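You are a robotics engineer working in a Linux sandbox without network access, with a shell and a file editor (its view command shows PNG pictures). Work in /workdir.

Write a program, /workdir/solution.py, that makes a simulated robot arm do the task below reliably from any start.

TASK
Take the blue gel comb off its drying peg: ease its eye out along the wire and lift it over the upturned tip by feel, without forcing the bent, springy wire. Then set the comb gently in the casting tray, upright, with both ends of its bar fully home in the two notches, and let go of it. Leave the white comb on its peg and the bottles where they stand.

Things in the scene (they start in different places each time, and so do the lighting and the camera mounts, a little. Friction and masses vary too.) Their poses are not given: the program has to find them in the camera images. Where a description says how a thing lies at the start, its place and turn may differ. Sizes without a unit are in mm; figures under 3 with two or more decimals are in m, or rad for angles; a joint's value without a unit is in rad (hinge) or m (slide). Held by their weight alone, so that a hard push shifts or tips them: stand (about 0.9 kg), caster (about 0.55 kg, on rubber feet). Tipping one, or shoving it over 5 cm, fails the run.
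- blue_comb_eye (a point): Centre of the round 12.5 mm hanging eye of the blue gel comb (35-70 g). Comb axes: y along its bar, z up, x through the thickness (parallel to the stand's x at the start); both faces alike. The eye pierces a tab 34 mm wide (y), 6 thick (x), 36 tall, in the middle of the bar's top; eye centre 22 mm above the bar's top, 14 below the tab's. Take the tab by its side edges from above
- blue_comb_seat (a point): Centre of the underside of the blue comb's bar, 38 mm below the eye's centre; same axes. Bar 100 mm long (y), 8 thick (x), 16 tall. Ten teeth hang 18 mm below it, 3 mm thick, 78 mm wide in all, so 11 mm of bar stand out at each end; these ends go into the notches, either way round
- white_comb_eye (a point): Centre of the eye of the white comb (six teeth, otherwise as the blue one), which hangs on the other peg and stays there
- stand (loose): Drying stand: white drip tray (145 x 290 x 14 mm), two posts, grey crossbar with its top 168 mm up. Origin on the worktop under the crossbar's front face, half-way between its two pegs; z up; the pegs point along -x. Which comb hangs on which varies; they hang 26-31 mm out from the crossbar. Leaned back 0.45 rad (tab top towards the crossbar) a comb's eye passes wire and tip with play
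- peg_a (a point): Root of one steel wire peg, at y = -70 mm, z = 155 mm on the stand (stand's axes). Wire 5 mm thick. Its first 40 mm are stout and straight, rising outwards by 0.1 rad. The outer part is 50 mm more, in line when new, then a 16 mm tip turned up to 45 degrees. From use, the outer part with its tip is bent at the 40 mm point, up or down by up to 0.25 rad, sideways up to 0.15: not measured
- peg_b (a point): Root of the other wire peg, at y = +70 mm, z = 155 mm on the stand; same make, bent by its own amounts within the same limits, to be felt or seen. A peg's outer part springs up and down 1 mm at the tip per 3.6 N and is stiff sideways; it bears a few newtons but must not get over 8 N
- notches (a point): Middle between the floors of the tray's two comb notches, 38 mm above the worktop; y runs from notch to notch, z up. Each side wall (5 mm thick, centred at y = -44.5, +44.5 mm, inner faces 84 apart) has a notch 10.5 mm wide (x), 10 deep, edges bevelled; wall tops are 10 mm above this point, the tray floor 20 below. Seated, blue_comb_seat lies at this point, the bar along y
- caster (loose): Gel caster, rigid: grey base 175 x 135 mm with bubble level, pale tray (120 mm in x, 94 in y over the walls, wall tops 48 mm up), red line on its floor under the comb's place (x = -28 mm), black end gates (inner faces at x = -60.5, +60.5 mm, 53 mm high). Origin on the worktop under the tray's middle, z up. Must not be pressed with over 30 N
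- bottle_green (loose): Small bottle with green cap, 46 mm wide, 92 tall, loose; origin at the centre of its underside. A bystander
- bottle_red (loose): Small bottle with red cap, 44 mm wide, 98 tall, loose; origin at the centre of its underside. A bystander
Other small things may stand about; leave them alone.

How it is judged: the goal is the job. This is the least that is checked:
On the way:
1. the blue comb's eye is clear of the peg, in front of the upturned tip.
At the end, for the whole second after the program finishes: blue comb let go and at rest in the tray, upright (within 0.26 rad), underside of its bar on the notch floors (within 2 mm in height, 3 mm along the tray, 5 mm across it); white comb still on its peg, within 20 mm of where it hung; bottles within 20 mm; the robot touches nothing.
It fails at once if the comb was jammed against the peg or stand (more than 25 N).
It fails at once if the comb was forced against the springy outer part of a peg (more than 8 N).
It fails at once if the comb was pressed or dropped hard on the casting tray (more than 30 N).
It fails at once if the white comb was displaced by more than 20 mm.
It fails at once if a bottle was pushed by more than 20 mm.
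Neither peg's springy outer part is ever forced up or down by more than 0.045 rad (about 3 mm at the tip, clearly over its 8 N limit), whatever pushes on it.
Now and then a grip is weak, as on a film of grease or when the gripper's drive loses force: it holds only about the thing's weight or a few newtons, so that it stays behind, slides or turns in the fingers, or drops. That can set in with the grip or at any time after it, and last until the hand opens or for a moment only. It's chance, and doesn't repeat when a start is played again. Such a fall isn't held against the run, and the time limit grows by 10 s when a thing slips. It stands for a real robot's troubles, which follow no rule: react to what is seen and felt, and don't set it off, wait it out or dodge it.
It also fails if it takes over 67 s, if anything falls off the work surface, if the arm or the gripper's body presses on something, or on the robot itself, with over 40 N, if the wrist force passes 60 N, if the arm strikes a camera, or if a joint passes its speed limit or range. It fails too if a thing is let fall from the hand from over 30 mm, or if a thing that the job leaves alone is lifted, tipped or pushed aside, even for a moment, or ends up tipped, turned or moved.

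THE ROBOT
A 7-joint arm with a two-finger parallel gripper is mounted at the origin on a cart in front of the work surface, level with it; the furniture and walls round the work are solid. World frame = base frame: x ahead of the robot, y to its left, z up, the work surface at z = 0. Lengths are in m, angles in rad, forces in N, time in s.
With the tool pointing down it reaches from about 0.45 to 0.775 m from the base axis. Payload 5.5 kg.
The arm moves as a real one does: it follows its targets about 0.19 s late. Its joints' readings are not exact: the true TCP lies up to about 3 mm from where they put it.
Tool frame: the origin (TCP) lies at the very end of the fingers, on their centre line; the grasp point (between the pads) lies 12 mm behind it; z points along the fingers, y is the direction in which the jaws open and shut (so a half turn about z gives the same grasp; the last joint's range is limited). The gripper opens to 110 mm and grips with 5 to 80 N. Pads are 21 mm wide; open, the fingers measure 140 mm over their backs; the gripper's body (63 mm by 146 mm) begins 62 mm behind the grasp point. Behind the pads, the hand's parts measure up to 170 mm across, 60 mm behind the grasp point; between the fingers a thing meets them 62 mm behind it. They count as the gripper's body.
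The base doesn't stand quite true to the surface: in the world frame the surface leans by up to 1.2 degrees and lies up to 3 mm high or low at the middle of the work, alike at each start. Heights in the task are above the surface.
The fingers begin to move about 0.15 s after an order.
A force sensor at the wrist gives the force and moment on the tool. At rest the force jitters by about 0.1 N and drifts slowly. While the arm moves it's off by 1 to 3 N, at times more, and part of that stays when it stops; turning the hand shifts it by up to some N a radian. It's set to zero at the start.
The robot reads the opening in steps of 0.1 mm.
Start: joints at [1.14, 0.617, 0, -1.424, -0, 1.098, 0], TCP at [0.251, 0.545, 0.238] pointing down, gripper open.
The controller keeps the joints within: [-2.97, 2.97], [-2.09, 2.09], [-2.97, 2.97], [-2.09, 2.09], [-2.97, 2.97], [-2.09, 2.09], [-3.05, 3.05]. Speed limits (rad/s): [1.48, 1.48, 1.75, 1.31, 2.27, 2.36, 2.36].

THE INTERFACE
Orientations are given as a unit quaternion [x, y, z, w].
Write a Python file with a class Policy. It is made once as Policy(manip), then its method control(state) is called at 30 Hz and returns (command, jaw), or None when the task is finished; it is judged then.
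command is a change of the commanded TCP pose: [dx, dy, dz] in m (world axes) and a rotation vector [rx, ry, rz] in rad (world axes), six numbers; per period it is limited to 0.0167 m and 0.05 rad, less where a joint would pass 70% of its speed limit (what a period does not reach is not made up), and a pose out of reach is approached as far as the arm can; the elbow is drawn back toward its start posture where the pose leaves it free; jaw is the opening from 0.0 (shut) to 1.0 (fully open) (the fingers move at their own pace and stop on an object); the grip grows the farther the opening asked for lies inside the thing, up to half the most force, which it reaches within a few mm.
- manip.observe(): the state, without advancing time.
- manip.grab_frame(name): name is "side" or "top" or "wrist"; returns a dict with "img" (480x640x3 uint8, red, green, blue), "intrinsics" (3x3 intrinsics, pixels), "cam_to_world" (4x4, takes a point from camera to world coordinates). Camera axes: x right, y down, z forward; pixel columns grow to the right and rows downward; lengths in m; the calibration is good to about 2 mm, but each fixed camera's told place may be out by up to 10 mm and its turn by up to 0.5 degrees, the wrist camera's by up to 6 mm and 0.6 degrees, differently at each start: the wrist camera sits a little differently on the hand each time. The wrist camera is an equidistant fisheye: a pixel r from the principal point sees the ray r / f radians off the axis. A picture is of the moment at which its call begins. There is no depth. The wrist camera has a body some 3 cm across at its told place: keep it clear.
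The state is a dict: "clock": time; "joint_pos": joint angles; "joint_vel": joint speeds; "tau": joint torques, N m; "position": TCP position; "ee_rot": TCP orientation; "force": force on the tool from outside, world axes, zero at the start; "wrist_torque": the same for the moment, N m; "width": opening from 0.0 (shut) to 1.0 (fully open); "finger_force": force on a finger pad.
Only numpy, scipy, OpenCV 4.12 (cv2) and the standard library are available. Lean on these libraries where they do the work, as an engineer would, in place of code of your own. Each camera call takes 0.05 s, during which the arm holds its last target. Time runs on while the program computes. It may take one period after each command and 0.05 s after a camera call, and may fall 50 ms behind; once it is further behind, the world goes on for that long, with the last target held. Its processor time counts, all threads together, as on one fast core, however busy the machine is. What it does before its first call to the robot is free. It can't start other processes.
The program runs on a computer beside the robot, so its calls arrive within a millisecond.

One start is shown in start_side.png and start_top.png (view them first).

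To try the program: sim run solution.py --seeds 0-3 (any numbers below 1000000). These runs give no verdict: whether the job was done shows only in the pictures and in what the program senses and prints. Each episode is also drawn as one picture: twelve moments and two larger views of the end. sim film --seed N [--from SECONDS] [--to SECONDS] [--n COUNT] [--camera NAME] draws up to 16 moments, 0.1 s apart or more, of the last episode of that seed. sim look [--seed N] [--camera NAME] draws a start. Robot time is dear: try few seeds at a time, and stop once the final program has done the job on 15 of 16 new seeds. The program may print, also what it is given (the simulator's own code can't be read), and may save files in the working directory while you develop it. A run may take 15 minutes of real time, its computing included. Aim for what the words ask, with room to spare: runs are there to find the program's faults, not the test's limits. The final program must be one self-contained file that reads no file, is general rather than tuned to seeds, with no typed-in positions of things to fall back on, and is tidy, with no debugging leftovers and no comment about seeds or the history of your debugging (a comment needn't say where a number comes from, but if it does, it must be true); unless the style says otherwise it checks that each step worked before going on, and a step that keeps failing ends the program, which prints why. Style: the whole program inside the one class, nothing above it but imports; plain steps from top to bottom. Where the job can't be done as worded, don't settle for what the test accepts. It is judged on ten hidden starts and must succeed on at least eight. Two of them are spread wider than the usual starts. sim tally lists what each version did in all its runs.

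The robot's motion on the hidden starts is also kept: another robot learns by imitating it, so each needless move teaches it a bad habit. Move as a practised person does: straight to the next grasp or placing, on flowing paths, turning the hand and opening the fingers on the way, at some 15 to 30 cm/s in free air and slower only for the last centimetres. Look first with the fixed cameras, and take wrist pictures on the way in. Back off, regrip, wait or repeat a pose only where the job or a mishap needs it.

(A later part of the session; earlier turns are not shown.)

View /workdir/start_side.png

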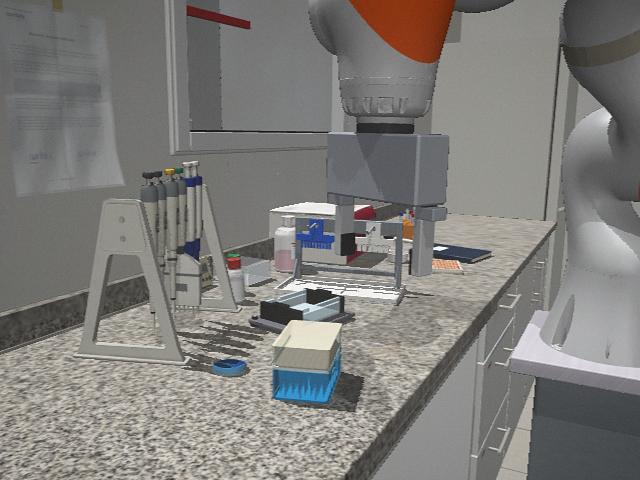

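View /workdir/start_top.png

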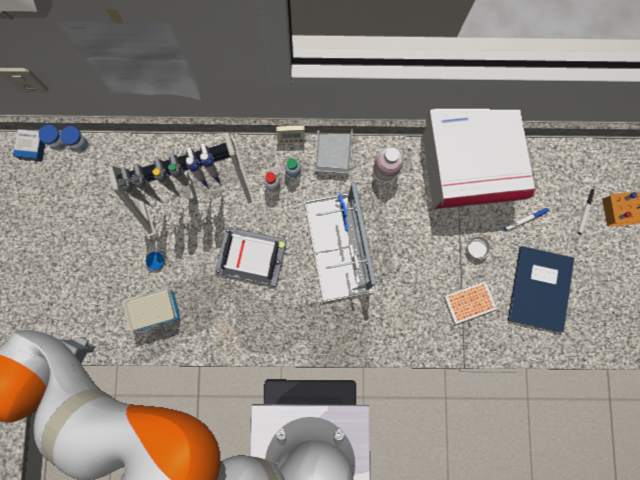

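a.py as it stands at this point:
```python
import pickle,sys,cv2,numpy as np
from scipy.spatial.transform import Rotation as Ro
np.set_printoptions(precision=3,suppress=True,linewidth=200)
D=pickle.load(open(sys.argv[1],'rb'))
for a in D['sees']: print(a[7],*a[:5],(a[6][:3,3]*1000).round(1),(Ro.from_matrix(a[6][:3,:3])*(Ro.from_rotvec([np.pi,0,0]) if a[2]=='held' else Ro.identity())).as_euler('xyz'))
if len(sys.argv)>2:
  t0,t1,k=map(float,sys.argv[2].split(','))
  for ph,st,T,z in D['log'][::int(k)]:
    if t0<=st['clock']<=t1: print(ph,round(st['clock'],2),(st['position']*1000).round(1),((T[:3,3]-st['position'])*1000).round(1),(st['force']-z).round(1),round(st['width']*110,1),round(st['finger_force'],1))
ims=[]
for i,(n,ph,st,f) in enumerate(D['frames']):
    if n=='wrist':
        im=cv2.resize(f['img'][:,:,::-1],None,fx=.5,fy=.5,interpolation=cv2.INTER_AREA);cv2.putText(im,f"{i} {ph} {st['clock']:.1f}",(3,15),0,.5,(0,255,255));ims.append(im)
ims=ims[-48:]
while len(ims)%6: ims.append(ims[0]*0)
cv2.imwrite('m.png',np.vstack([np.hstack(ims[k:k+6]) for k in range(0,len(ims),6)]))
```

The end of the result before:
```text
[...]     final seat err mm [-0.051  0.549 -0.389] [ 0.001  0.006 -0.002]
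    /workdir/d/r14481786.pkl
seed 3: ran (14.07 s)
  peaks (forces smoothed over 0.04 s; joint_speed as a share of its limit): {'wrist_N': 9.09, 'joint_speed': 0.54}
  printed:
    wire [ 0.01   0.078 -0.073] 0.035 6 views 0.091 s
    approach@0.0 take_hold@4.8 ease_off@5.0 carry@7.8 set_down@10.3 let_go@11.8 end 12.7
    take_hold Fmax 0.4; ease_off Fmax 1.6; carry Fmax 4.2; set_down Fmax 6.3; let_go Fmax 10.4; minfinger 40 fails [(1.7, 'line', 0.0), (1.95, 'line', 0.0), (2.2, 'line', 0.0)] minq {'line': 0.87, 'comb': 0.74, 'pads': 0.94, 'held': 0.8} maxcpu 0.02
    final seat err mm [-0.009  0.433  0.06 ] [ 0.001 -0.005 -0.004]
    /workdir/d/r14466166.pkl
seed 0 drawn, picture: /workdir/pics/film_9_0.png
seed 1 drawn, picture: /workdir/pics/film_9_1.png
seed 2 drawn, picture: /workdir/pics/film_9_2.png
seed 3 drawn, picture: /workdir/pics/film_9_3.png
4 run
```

```bash
cd /workdir; python3 a.py d/r14467161.pkl 9.5,14,2;  python3 a.py d/r14465656.pkl 6,12,6 | grep -v "approach"; python3 a.py d/r14467161.pkl >/dev/null
```

View /workdir/m.png

```text
1 0.05  pads True 0.99 [ -74.8   19.4 -135.7] [-0.284  0.005 -1.567]
2 1.93 approach pads True 0.88 [ -74.7   19.8 -135.7] [-0.283  0.007 -1.568]
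2 1.93 approach line False 0.0 [472.5 191.9  18. ] [ 0.     0.    -1.887]
3 2.18 approach pads True 0.99 [ -74.7   19.9 -135.7] [-0.283  0.008 -1.568]
3 2.18 approach line False 0.0 [472.5 191.9  18. ] [ 0.     0.    -1.887]
4 2.43 approach pads True 0.96 [ -74.7   19.9 -135.7] [-0.283  0.008 -1.568]
4 2.43 approach line False 0.0 [472.5 191.9  18. ] [ 0.     0.    -1.887]
5 2.68 approach pads True 1.0 [ -74.7   19.9 -135.7] [-0.283  0.008 -1.568]
5 2.68 approach line False 0.0 [472.5 191.9  18. ] [ 0.     0.    -1.887]
6 2.93 approach pads True 0.99 [ -74.7   19.9 -135.7] [-0.283  0.008 -1.568]
6 2.93 approach line False 0.0 [472.5 191.9  18. ] [ 0.     0.    -1.887]
7 3.42 approach comb True 0.86 [ 629.5 -122.1  150.8] [ 0.009  0.052 -1.813]
8 3.67 approach comb True 0.9 [ 629.5 -122.7  150. ] [ 0.002  0.058 -1.816]
9 3.92 approach comb True 0.9 [ 629.6 -122.6  149.8] [ 0.001  0.06  -1.816]
10 4.17 approach comb True 0.89 [ 629.6 -122.7  149.8] [ 0.001  0.061 -1.816]
11 4.42 approach comb True 0.9 [ 629.5 -122.7  149.9] [ 0.001  0.06  -1.816]
13 5.31 take_hold held True 0.83 [ -0.3  -0.2 -17. ] [-0.002  0.005  0.   ]
14 5.62 ease_off held True 0.83 [ -0.3  -0.3 -17. ] [-0.003  0.006  0.   ]
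15 5.94 ease_off held True 0.83 [ -0.3  -0.3 -17. ] [-0.003  0.006  0.001]
16 6.26 ease_off held True 0.85 [ -0.3  -0.2 -16.9] [-0.001  0.009 -0.   ]
17 6.58 ease_off held True 0.85 [ -0.4  -0.1 -16.9] [ 0.    0.01 -0.  ]
18 6.89 ease_off held True 0.83 [ -0.4  -0.1 -16.9] [ 0.001  0.011 -0.001]
19 7.21 ease_off held True 0.85 [ -0.3  -0.2 -16.9] [-0.002  0.009  0.001]
20 7.53 ease_off held True 0.88 [ -0.3  -0.2 -17. ] [-0.001  0.008 -0.   ]
21 7.84 ease_off held True 0.89 [ -0.3  -0.1 -17. ] [-0.001  0.008 -0.   ]
22 8.16 ease_off held True 0.88 [ -0.3  -0.2 -17. ] [-0.001  0.008 -0.   ]
23 8.41 carry held True 0.88 [ -0.3  -0.2 -17. ] [-0.001  0.008 -0.   ]
23 8.41 carry line False 0.0 [469.8 188.5  18. ] [ 0.     0.    -1.887]
24 8.66 carry held True 0.88 [ -0.4  -0.1 -17. ] [-0.001  0.008 -0.001]
24 8.66 carry line False 0.0 [469.8 188.5  18. ] [ 0.     0.    -1.887]
25 8.91 carry held True 0.88 [ -0.3  -0.2 -17. ] [-0.002  0.008  0.   ]
25 8.91 carry line False 0.0 [469.8 188.5  18. ] [ 0.     0.    -1.887]
26 9.16 carry held True 0.88 [ -0.4   0.  -17. ] [ 0.002  0.008 -0.001]
26 9.16 carry line False 0.0 [469.8 188.5  18. ] [ 0.     0.    -1.887]
27 9.41 carry held True 0.88 [ -0.2  -0.1 -16.9] [ 0.002  0.005 -0.002]
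27 9.41 carry line False 0.0 [469.8 188.5  18. ] [ 0.     0.    -1.887]
28 9.66 carry held True 0.88 [ -0.2  -0.1 -16.9] [ 0.002  0.006 -0.003]
28 9.66 carry line True 1.0 [469.5 188.6  16.9] [ 0.    -0.    -1.885]
29 9.91 carry held True 0.88 [ -0.3   0.1 -16.9] [ 0.004  0.008 -0.003]
29 9.91 carry line True 1.0 [469.6 188.5  16.8] [ 0.003 -0.    -1.886]
30 10.16 carry held True 0.89 [ -0.4  -0.1 -17.1] [-0.001  0.009 -0.001]
30 10.16 carry line True 1.0 [469.7 188.6  16.7] [-0.001 -0.    -1.885]
31 10.41 carry held True 0.86 [ -0.4  -0.1 -17.1] [ 0.001  0.009 -0.001]
31 10.41 carry line True 1.0 [469.7 188.5  16.6] [-0.001  0.002 -1.885]
32 10.66 carry held True 0.86 [ -0.3   0.1 -17. ] [ 0.004  0.008 -0.003]
32 10.66 carry line True 1.0 [469.6 188.5  16.7] [-0.003  0.005 -1.886]
33 10.91 carry held True 0.86 [ -0.3   0.2 -17. ] [ 0.007  0.01  -0.004]
33 10.91 carry line True 1.0 [469.5 188.3  16.7] [-0.001  0.009 -1.885]
34 11.29 carry held True 0.88 [ -0.5   0.1 -17.1] [ 0.005  0.012 -0.003]
35 13.71 let_go comb True 0.84 [470.6 186.8  74.3] [ 0.001  0.008 -1.887]
carry 9.53 [519.5 128.  194.3] [-27.1  32.6  -1.5] [-0.5  1.3 -0.5] 33.4 40.0
carry 9.59 [511.8 137.4 193.9] [-29.3  35.4  -1.8] [ 2.5 -1.6  1.1] 33.4 40.0
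carry 9.66 [503.4 147.6 193.2] [-26.4  31.8  -1.8] [ 1.7 -2.   0.8] 33.4 40.0
carry 9.78 [489.6 164.7 192.2] [-18.5  21.8  -4.1] [-0.5  2.1 -0.4] 33.4 40.0
carry 9.84 [483.8 171.7 191.4] [-14.1  16.6  -6.6] [-0.2  0.9  0.9] 33.4 40.0
carry 9.91 [478.6 177.9 189.9] [-9.2 10.6 -9. ] [-1.   2.3 -0.8] 33.4 40.0
carry 10.03 [473.1 184.4 186.1] [ -3.7   4.1 -14.1] [-0.6  2.3 -1.4] 33.4 40.0
carry 10.09 [471.8 186.1 183. ] [ -2.3   2.4 -17. ] [0.3 0.7 0.7] 33.4 40.0
carry 10.16 [471.  186.9 178.3] [ -1.5   1.5 -18.8] [-0.5  1.3 -0.8] 33.4 40.0
carry 10.28 [470.3 187.5 169.5] [ -0.8   0.9 -22.3] [-0.8 -0.5 -0.3] 33.4 40.0
carry 10.34 [470.3 187.6 164. ] [ -0.8   0.8 -24.3] [-0.  -0.4 -0. ] 33.4 40.0
carry 10.41 [470.3 187.7 156.8] [ -0.8   0.7 -24.7] [-1.   0.6  0.3] 33.4 40.0
carry 10.53 [470.2 187.7 144.7] [ -0.7   0.6 -25.8] [-0.  -0.4 -0. ] 33.4 40.0
carry 10.59 [470.3 187.7 138. ] [ -0.8   0.5 -26.5] [0.3 0.2 1.1] 33.4 40.0
carry 10.66 [470.3 187.7 129.9] [ -0.8   0.5 -25.4] [ 1.1 -1.1  0.2] 33.4 40.0
carry 10.78 [470.1 187.6 117. ] [ -0.6   0.6 -24. ] [-1.  -0.9 -0.3] 33.4 40.0
carry 10.84 [470.3 187.6 110.5] [ -0.7   0.6 -23.3] [-0.1 -0.6 -0.8] 33.4 40.0
carry 10.91 [470.3 187.5 103.1] [ -0.7   0.5 -21. ] [ 1.2 -0.8 -0.8] 33.4 40.0
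carry 11.03 [470.2 187.4  92.1] [ -0.7   0.4 -17.2] [ 0.4 -0.7 -0.2] 33.4 40.0
carry 11.09 [470.2 187.5  87. ] [ -0.8   0.4 -14.9] [ 0.4 -0.9 -0.5] 33.4 40.0
carry 11.16 [470.1 187.3  81.9] [ -0.7   0.5 -11.6] [-0.7  0.6 -1.3] 33.4 40.0
carry 11.22 [470.  187.2  77.6] [-0.6  0.6 -7.9] [ 0.1  0.3 -0.8] 33.4 40.0
set_down 11.29 [470.  187.1  74.4] [-0.7  0.6 -4.8] [-0.3 -0.3 -0.7] 33.4 40.0
set_down 11.41 [469.9 187.   71.3] [-0.6  0.6 -3.3] [ 0.5 -0.2 -0.4] 33.4 40.0
set_down 11.47 [469.9 187.   70.3] [-0.6  0.6 -3.1] [ 0.2  0.2 -0.4] 33.4 40.0
set_down 11.54 [469.9 187.   69.3] [-0.6  0.7 -3. ] [ 0.  -0.1  0.1] 33.4 40.0
set_down 11.61 [469.9 187.   68.4] [-0.6  0.7 -2.8] [-0.4  0.1  0.6] 33.4 40.0
set_down 11.68 [469.9 187.   67.5] [-0.6  0.7 -2.7] [-0.1 -0.3  0.8] 33.4 40.0
set_down 11.74 [469.9 187.   66.6] [-0.6  0.7 -2.5] [ 0.3 -0.5  0.6] 33.4 40.0
set_down 11.81 [469.9 186.9  65.8] [-0.6  0.7 -2.4] [-0.1  0.1  0.5] 33.4 40.0
set_down 11.88 [469.9 186.9  65. ] [-0.6  0.7 -2.3] [-0.2 -0.2  0.2] 33.4 40.0
set_down 11.94 [469.9 187.   64.3] [-0.6  0.7 -2.2] [0.5 0.3 0.4] 33.4 40.0
set_down 12.01 [469.9 186.9  63.6] [-0.6  0.7 -2. ] [ 0.1 -0.2 -0. ] 33.4 40.0
set_down 12.07 [469.9 186.9  63. ] [-0.6  0.7 -1.9] [0.1 0.4 0.3] 33.4 40.0
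set_down 12.14 [469.9 187.   62.4] [-0.6  0.7 -1.8] [0.2 0.1 0.2] 33.4 40.0
set_down 12.21 [469.9 187.   61.8] [-0.6  0.7 -1.7] [-0.1 -0.   0.7] 33.4 40.0
set_down 12.28 [469.9 186.9  61.2] [-0.6  0.7 -1.6] [-0.2  0.5  0.3] 33.4 40.0
set_down 12.34 [469.9 186.9  60.7] [-0.6  0.7 -1.5] [-0.   0.5  0.6] 33.4 40.0
set_down 12.41 [469.9 186.9  60.2] [-0.6  0.7 -1.5] [-0.5  0.5  0.4] 33.4 40.0
set_down 12.47 [469.9 186.9  59.8] [-0.6  0.7 -1.4] [-0.3  0.5  0.8] 33.4 40.0
set_down 12.54 [469.9 186.9  59.3] [-0.6  0.7 -1.3] [0.1 0.5 0.5] 33.4 40.0
set_down 12.61 [469.9 186.9  58.9] [-0.6  0.7 -1.2] [-0.   0.5  0.5] 33.4 40.0
set_down 12.68 [469.9 186.9  58.5] [-0.6  0.7 -1.2] [-0.1  0.2  0.4] 33.4 40.0
set_down 12.74 [469.9 186.9  58.1] [-0.6  0.7 -1.1] [-0.1  0.1  1.1] 33.4 40.0
let_go 12.81 [469.9 187.   57.8] [-0.  -0.   0.3] [-2.   0.8  7.9] 33.4 40.0
let_go 12.88 [470.  186.9  57.8] [-0.1  0.   0.4] [-2.6  1.1  8.6] 33.4 40.0
let_go 12.94 [470.2 186.7  57.9] [-0.3  0.2  0.2] [-0.8  0.7  4.7] 33.4 40.0
let_go 13.01 [470.3 186.5  58. ] [-0.4  0.5  0.5] [ 0.3 -0.2  1.1] 41.1 0.0
let_go 13.07 [470.4 186.3  58.1] [-0.5  0.6  3.2] [0.3 0.2 0.8] 46.3 0.0
let_go 13.14 [470.4 186.2  58.4] [-0.5  0.7  7.7] [ 0.3 -0.1  0.6] 47.6 0.0
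let_go 13.21 [470.4 186.2  59.8] [-0.5  0.7 12.9] [ 0.2 -0.1  0.3] 47.9 0.0
let_go 13.28 [470.4 186.2  62.6] [-0.5  0.7 17.5] [-0.4  0.5 -0.9] 48.0 0.0
let_go 13.34 [470.4 186.2  67.1] [-0.5  0.7 21. ] [0.4 0.1 0.2] 48.0 0.0
let_go 13.41 [470.5 186.2  72.8] [-0.6  0.7 23. ] [0.5 0.5 0.1] 48.0 0.0
let_go 13.47 [470.5 186.2  79.5] [-0.6  0.7 23.3] [-0.8  0.7  1.2] 48.0 0.0
let_go 13.54 [470.6 186.3  86.6] [-0.7  0.7 21.8] [-0.3  1.2  0.5] 48.0 0.0
let_go 13.61 [470.6 186.3  93.6] [-0.7  0.7 18.4] [-0.2  0.4  0.6] 48.0 0.0
let_go 13.68 [470.7 186.3 100. ] [-0.8  0.7 13.1] [0.4 0.4 1.9] 48.0 0.0
1 0.05  pads True 0.68 [ -73.9   13.6 -136.4] [-0.284  0.004 -1.569]
11 5.02 take_hold held True 0.69 [ -0.2  -0.1 -17.2] [-0.001  0.005 -0.   ]
12 5.33 ease_off held True 0.67 [ -0.2  -0.1 -17.2] [ 0.     0.005 -0.001]
13 5.65 ease_off held True 0.69 [ -0.3  -0.  -17.2] [ 0.002  0.007 -0.002]
14 5.97 ease_off held True 0.58 [ -0.2   0.  -17.2] [ 0.003  0.006 -0.002]
15 6.28 ease_off held True 0.56 [ -0.3   0.1 -17.2] [ 0.005  0.006 -0.003]
16 6.6 ease_off held True 0.58 [ -0.3   0.1 -17.2] [ 0.005  0.006 -0.004]
17 6.92 ease_off held True 0.59 [ -0.3   0.2 -17.2] [ 0.007  0.007 -0.004]
18 7.23 ease_off held True 0.72 [ -0.2   0.  -17.1] [ 0.002  0.006 -0.001]
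19 7.55 ease_off held True 0.73 [ -0.2   0.  -17.1] [ 0.001  0.006 -0.001]
20 8.03 carry held True 0.77 [ -0.1   0.  -17. ] [ 0.001  0.005 -0.001]
21 8.28 carry held True 0.78 [ -0.2  -0.  -17.1] [ 0.     0.006 -0.   ]
21 8.28 carry line True 0.98 [523.1 232.4  17. ] [ 0.004  0.004 -1.417]
22 8.53 carry held True 0.83 [ -0.2  -0.  -17.2] [ 0.001  0.006 -0.   ]
22 8.53 carry line True 0.96 [523.3 232.5  16.9] [ 0.004  0.006 -1.417]
23 8.78 carry held True 0.84 [ -0.2  -0.1 -17.2] [-0.     0.006  0.   ]
23 8.78 carry line True 0.97 [523.7 232.6  16.8] [ 0.002  0.008 -1.416]
24 9.03 carry held True 0.7 [ -0.2  -0.1 -17.2] [ 0.001  0.005 -0.001]
24 9.03 carry line True 0.95 [523.8 232.5  16.8] [ 0.001  0.008 -1.415]
25 9.28 carry held True 0.75 [ -0.2   0.2 -17.1] [ 0.008  0.006 -0.003]
25 9.28 carry line True 1.0 [523.9 232.6  17.2] [ 0.002  0.005 -1.416]
26 9.53 carry held True 0.7 [ -0.4   0.2 -12.9] [ 0.01   0.004 -0.003]
26 9.53 carry line True 0.97 [523.9 232.6  17.1] [ 0.003  0.004 -1.417]
27 9.78 carry held True 0.69 [ -0.4   0.4 -12.7] [ 0.013  0.004 -0.005]
27 9.78 carry line True 1.0 [523.9 232.5  17. ] [ 0.004  0.003 -1.417]
28 10.03 carry held True 0.69 [ -0.4   0.3 -12.7] [ 0.011  0.005 -0.004]
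28 10.03 carry line True 0.98 [523.9 232.5  17.1] [ 0.004  0.005 -1.417]
29 10.32 carry held True 0.7 [ -0.4   0.3 -12.7] [ 0.011  0.006 -0.004]
30 12.73 let_go comb True 0.78 [524.1 232.2  75. ] [ 0.006  0.007 -1.421]
ease_off 6.15 [498.7 -72.2 138.2] [-2.8  8.9  0.6] [ 0.2  0.1 -0.7] 33.4 40.0
ease_off 6.4 [495.5 -62.6 138.6] [-2.7  8.7  0.7] [-0.   0.4 -0.3] 33.4 40.0
ease_off 6.6 [493.1 -55.  139.1] [-2.6  8.3  0.7] [-0.1 -0.3 -1.3] 33.4 40.0
ease_off 6.85 [490.2 -46.1 139.7] [-2.6  8.1  0.5] [-0.1 -0.  -1.5] 33.4 40.0
ease_off 7.1 [487.5 -37.6 140.4] [-2.3  6.9  3.2] [-0.4 -0.4 -1. ] 33.4 40.0
ease_off 7.35 [485.1 -30.3 144.3] [-1.9  5.8  5.1] [-0.7 -0.7 -0.7] 33.4 40.0
ease_off 7.55 [483.3 -25.1 148.8] [-1.9  5.6  5.2] [-0.4 -0.9 -0.9] 33.4 40.0
carry 7.8 [481.3 -19.  154.4] [-1.8  5.9  5.2] [-0.5 -0.6  0.1] 33.4 40.0
carry 8.0 [480.  -12.5 159.2] [ 1.  16.9  5.6] [-0.7 -0.9 -0.4] 33.4 40.0
carry 8.25 [482.    8.3 165.1] [ 5.9 37.9  5.7] [-1.5 -1.7 -1.1] 33.4 40.0
carry 8.5 [488.6  48.3 170.5] [ 8.5 51.5  3.1] [-0.2 -2.7 -1.6] 33.4 40.0
carry 8.75 [497.8  99.9 172.8] [ 9.6 53.7 -0.6] [ 0.4 -2.  -0.7] 33.4 40.0
carry 9.0 [508.2 153.6 171.5] [ 9.2 48.2 -6.9] [-0.7 -2.3 -1.1] 33.4 40.0
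carry 9.25 [517.7 200.9 162.7] [  5.3  28.  -16.8] [0.9 0.6 0.9] 33.5 22.4
carry 9.5 [522.8 226.9 144.1] [  1.1   5.4 -21.8] [-0.3  1.  -0.8] 33.4 40.0
carry 9.75 [523.9 231.8 121.3] [  0.    0.3 -20.6] [-0.1  0.2  0.4] 33.4 40.0
carry 10.0 [524.  232.1  99.8] [ -0.   -0.  -17.1] [ 0.5  0.4 -0.6] 33.4 40.0
carry 10.25 [524.  232.   82.8] [-0.  -0.1 -8.3] [ 0.1 -0.  -0.3] 33.4 40.0
set_down 10.5 [523.9 231.9  75.2] [ 0.  -0.  -3.1] [0.1 0.1 0. ] 33.4 40.0
set_down 10.7 [524.  231.9  72.3] [-0.   0.  -2.7] [-0.3 -0.2  0.4] 33.4 40.0
set_down 10.9 [523.9 231.9  69.9] [ 0.  -0.  -2.3] [-0.   0.2  0.5] 33.4 40.0
set_down 11.1 [524.  231.9  67.8] [ 0.   0.  -1.9] [-0.3  0.   0.2] 33.4 40.0
set_down 11.3 [523.9 231.9  66.1] [ 0.   0.  -1.6] [-0.5  0.1  0. ] 33.4 40.0
set_down 11.5 [523.9 231.9  64.6] [ 0.   0.  -1.4] [-0.2 -0.1  0. ] 33.4 40.0
set_down 11.7 [523.9 231.9  63.3] [ 0.   0.  -1.2] [-0.4 -0.2 -0.1] 33.4 40.0
let_go 11.9 [524.  232.   62.7] [-0.  -0.   0.4] [-2.8 -0.7  8.4] 33.4 40.0
```

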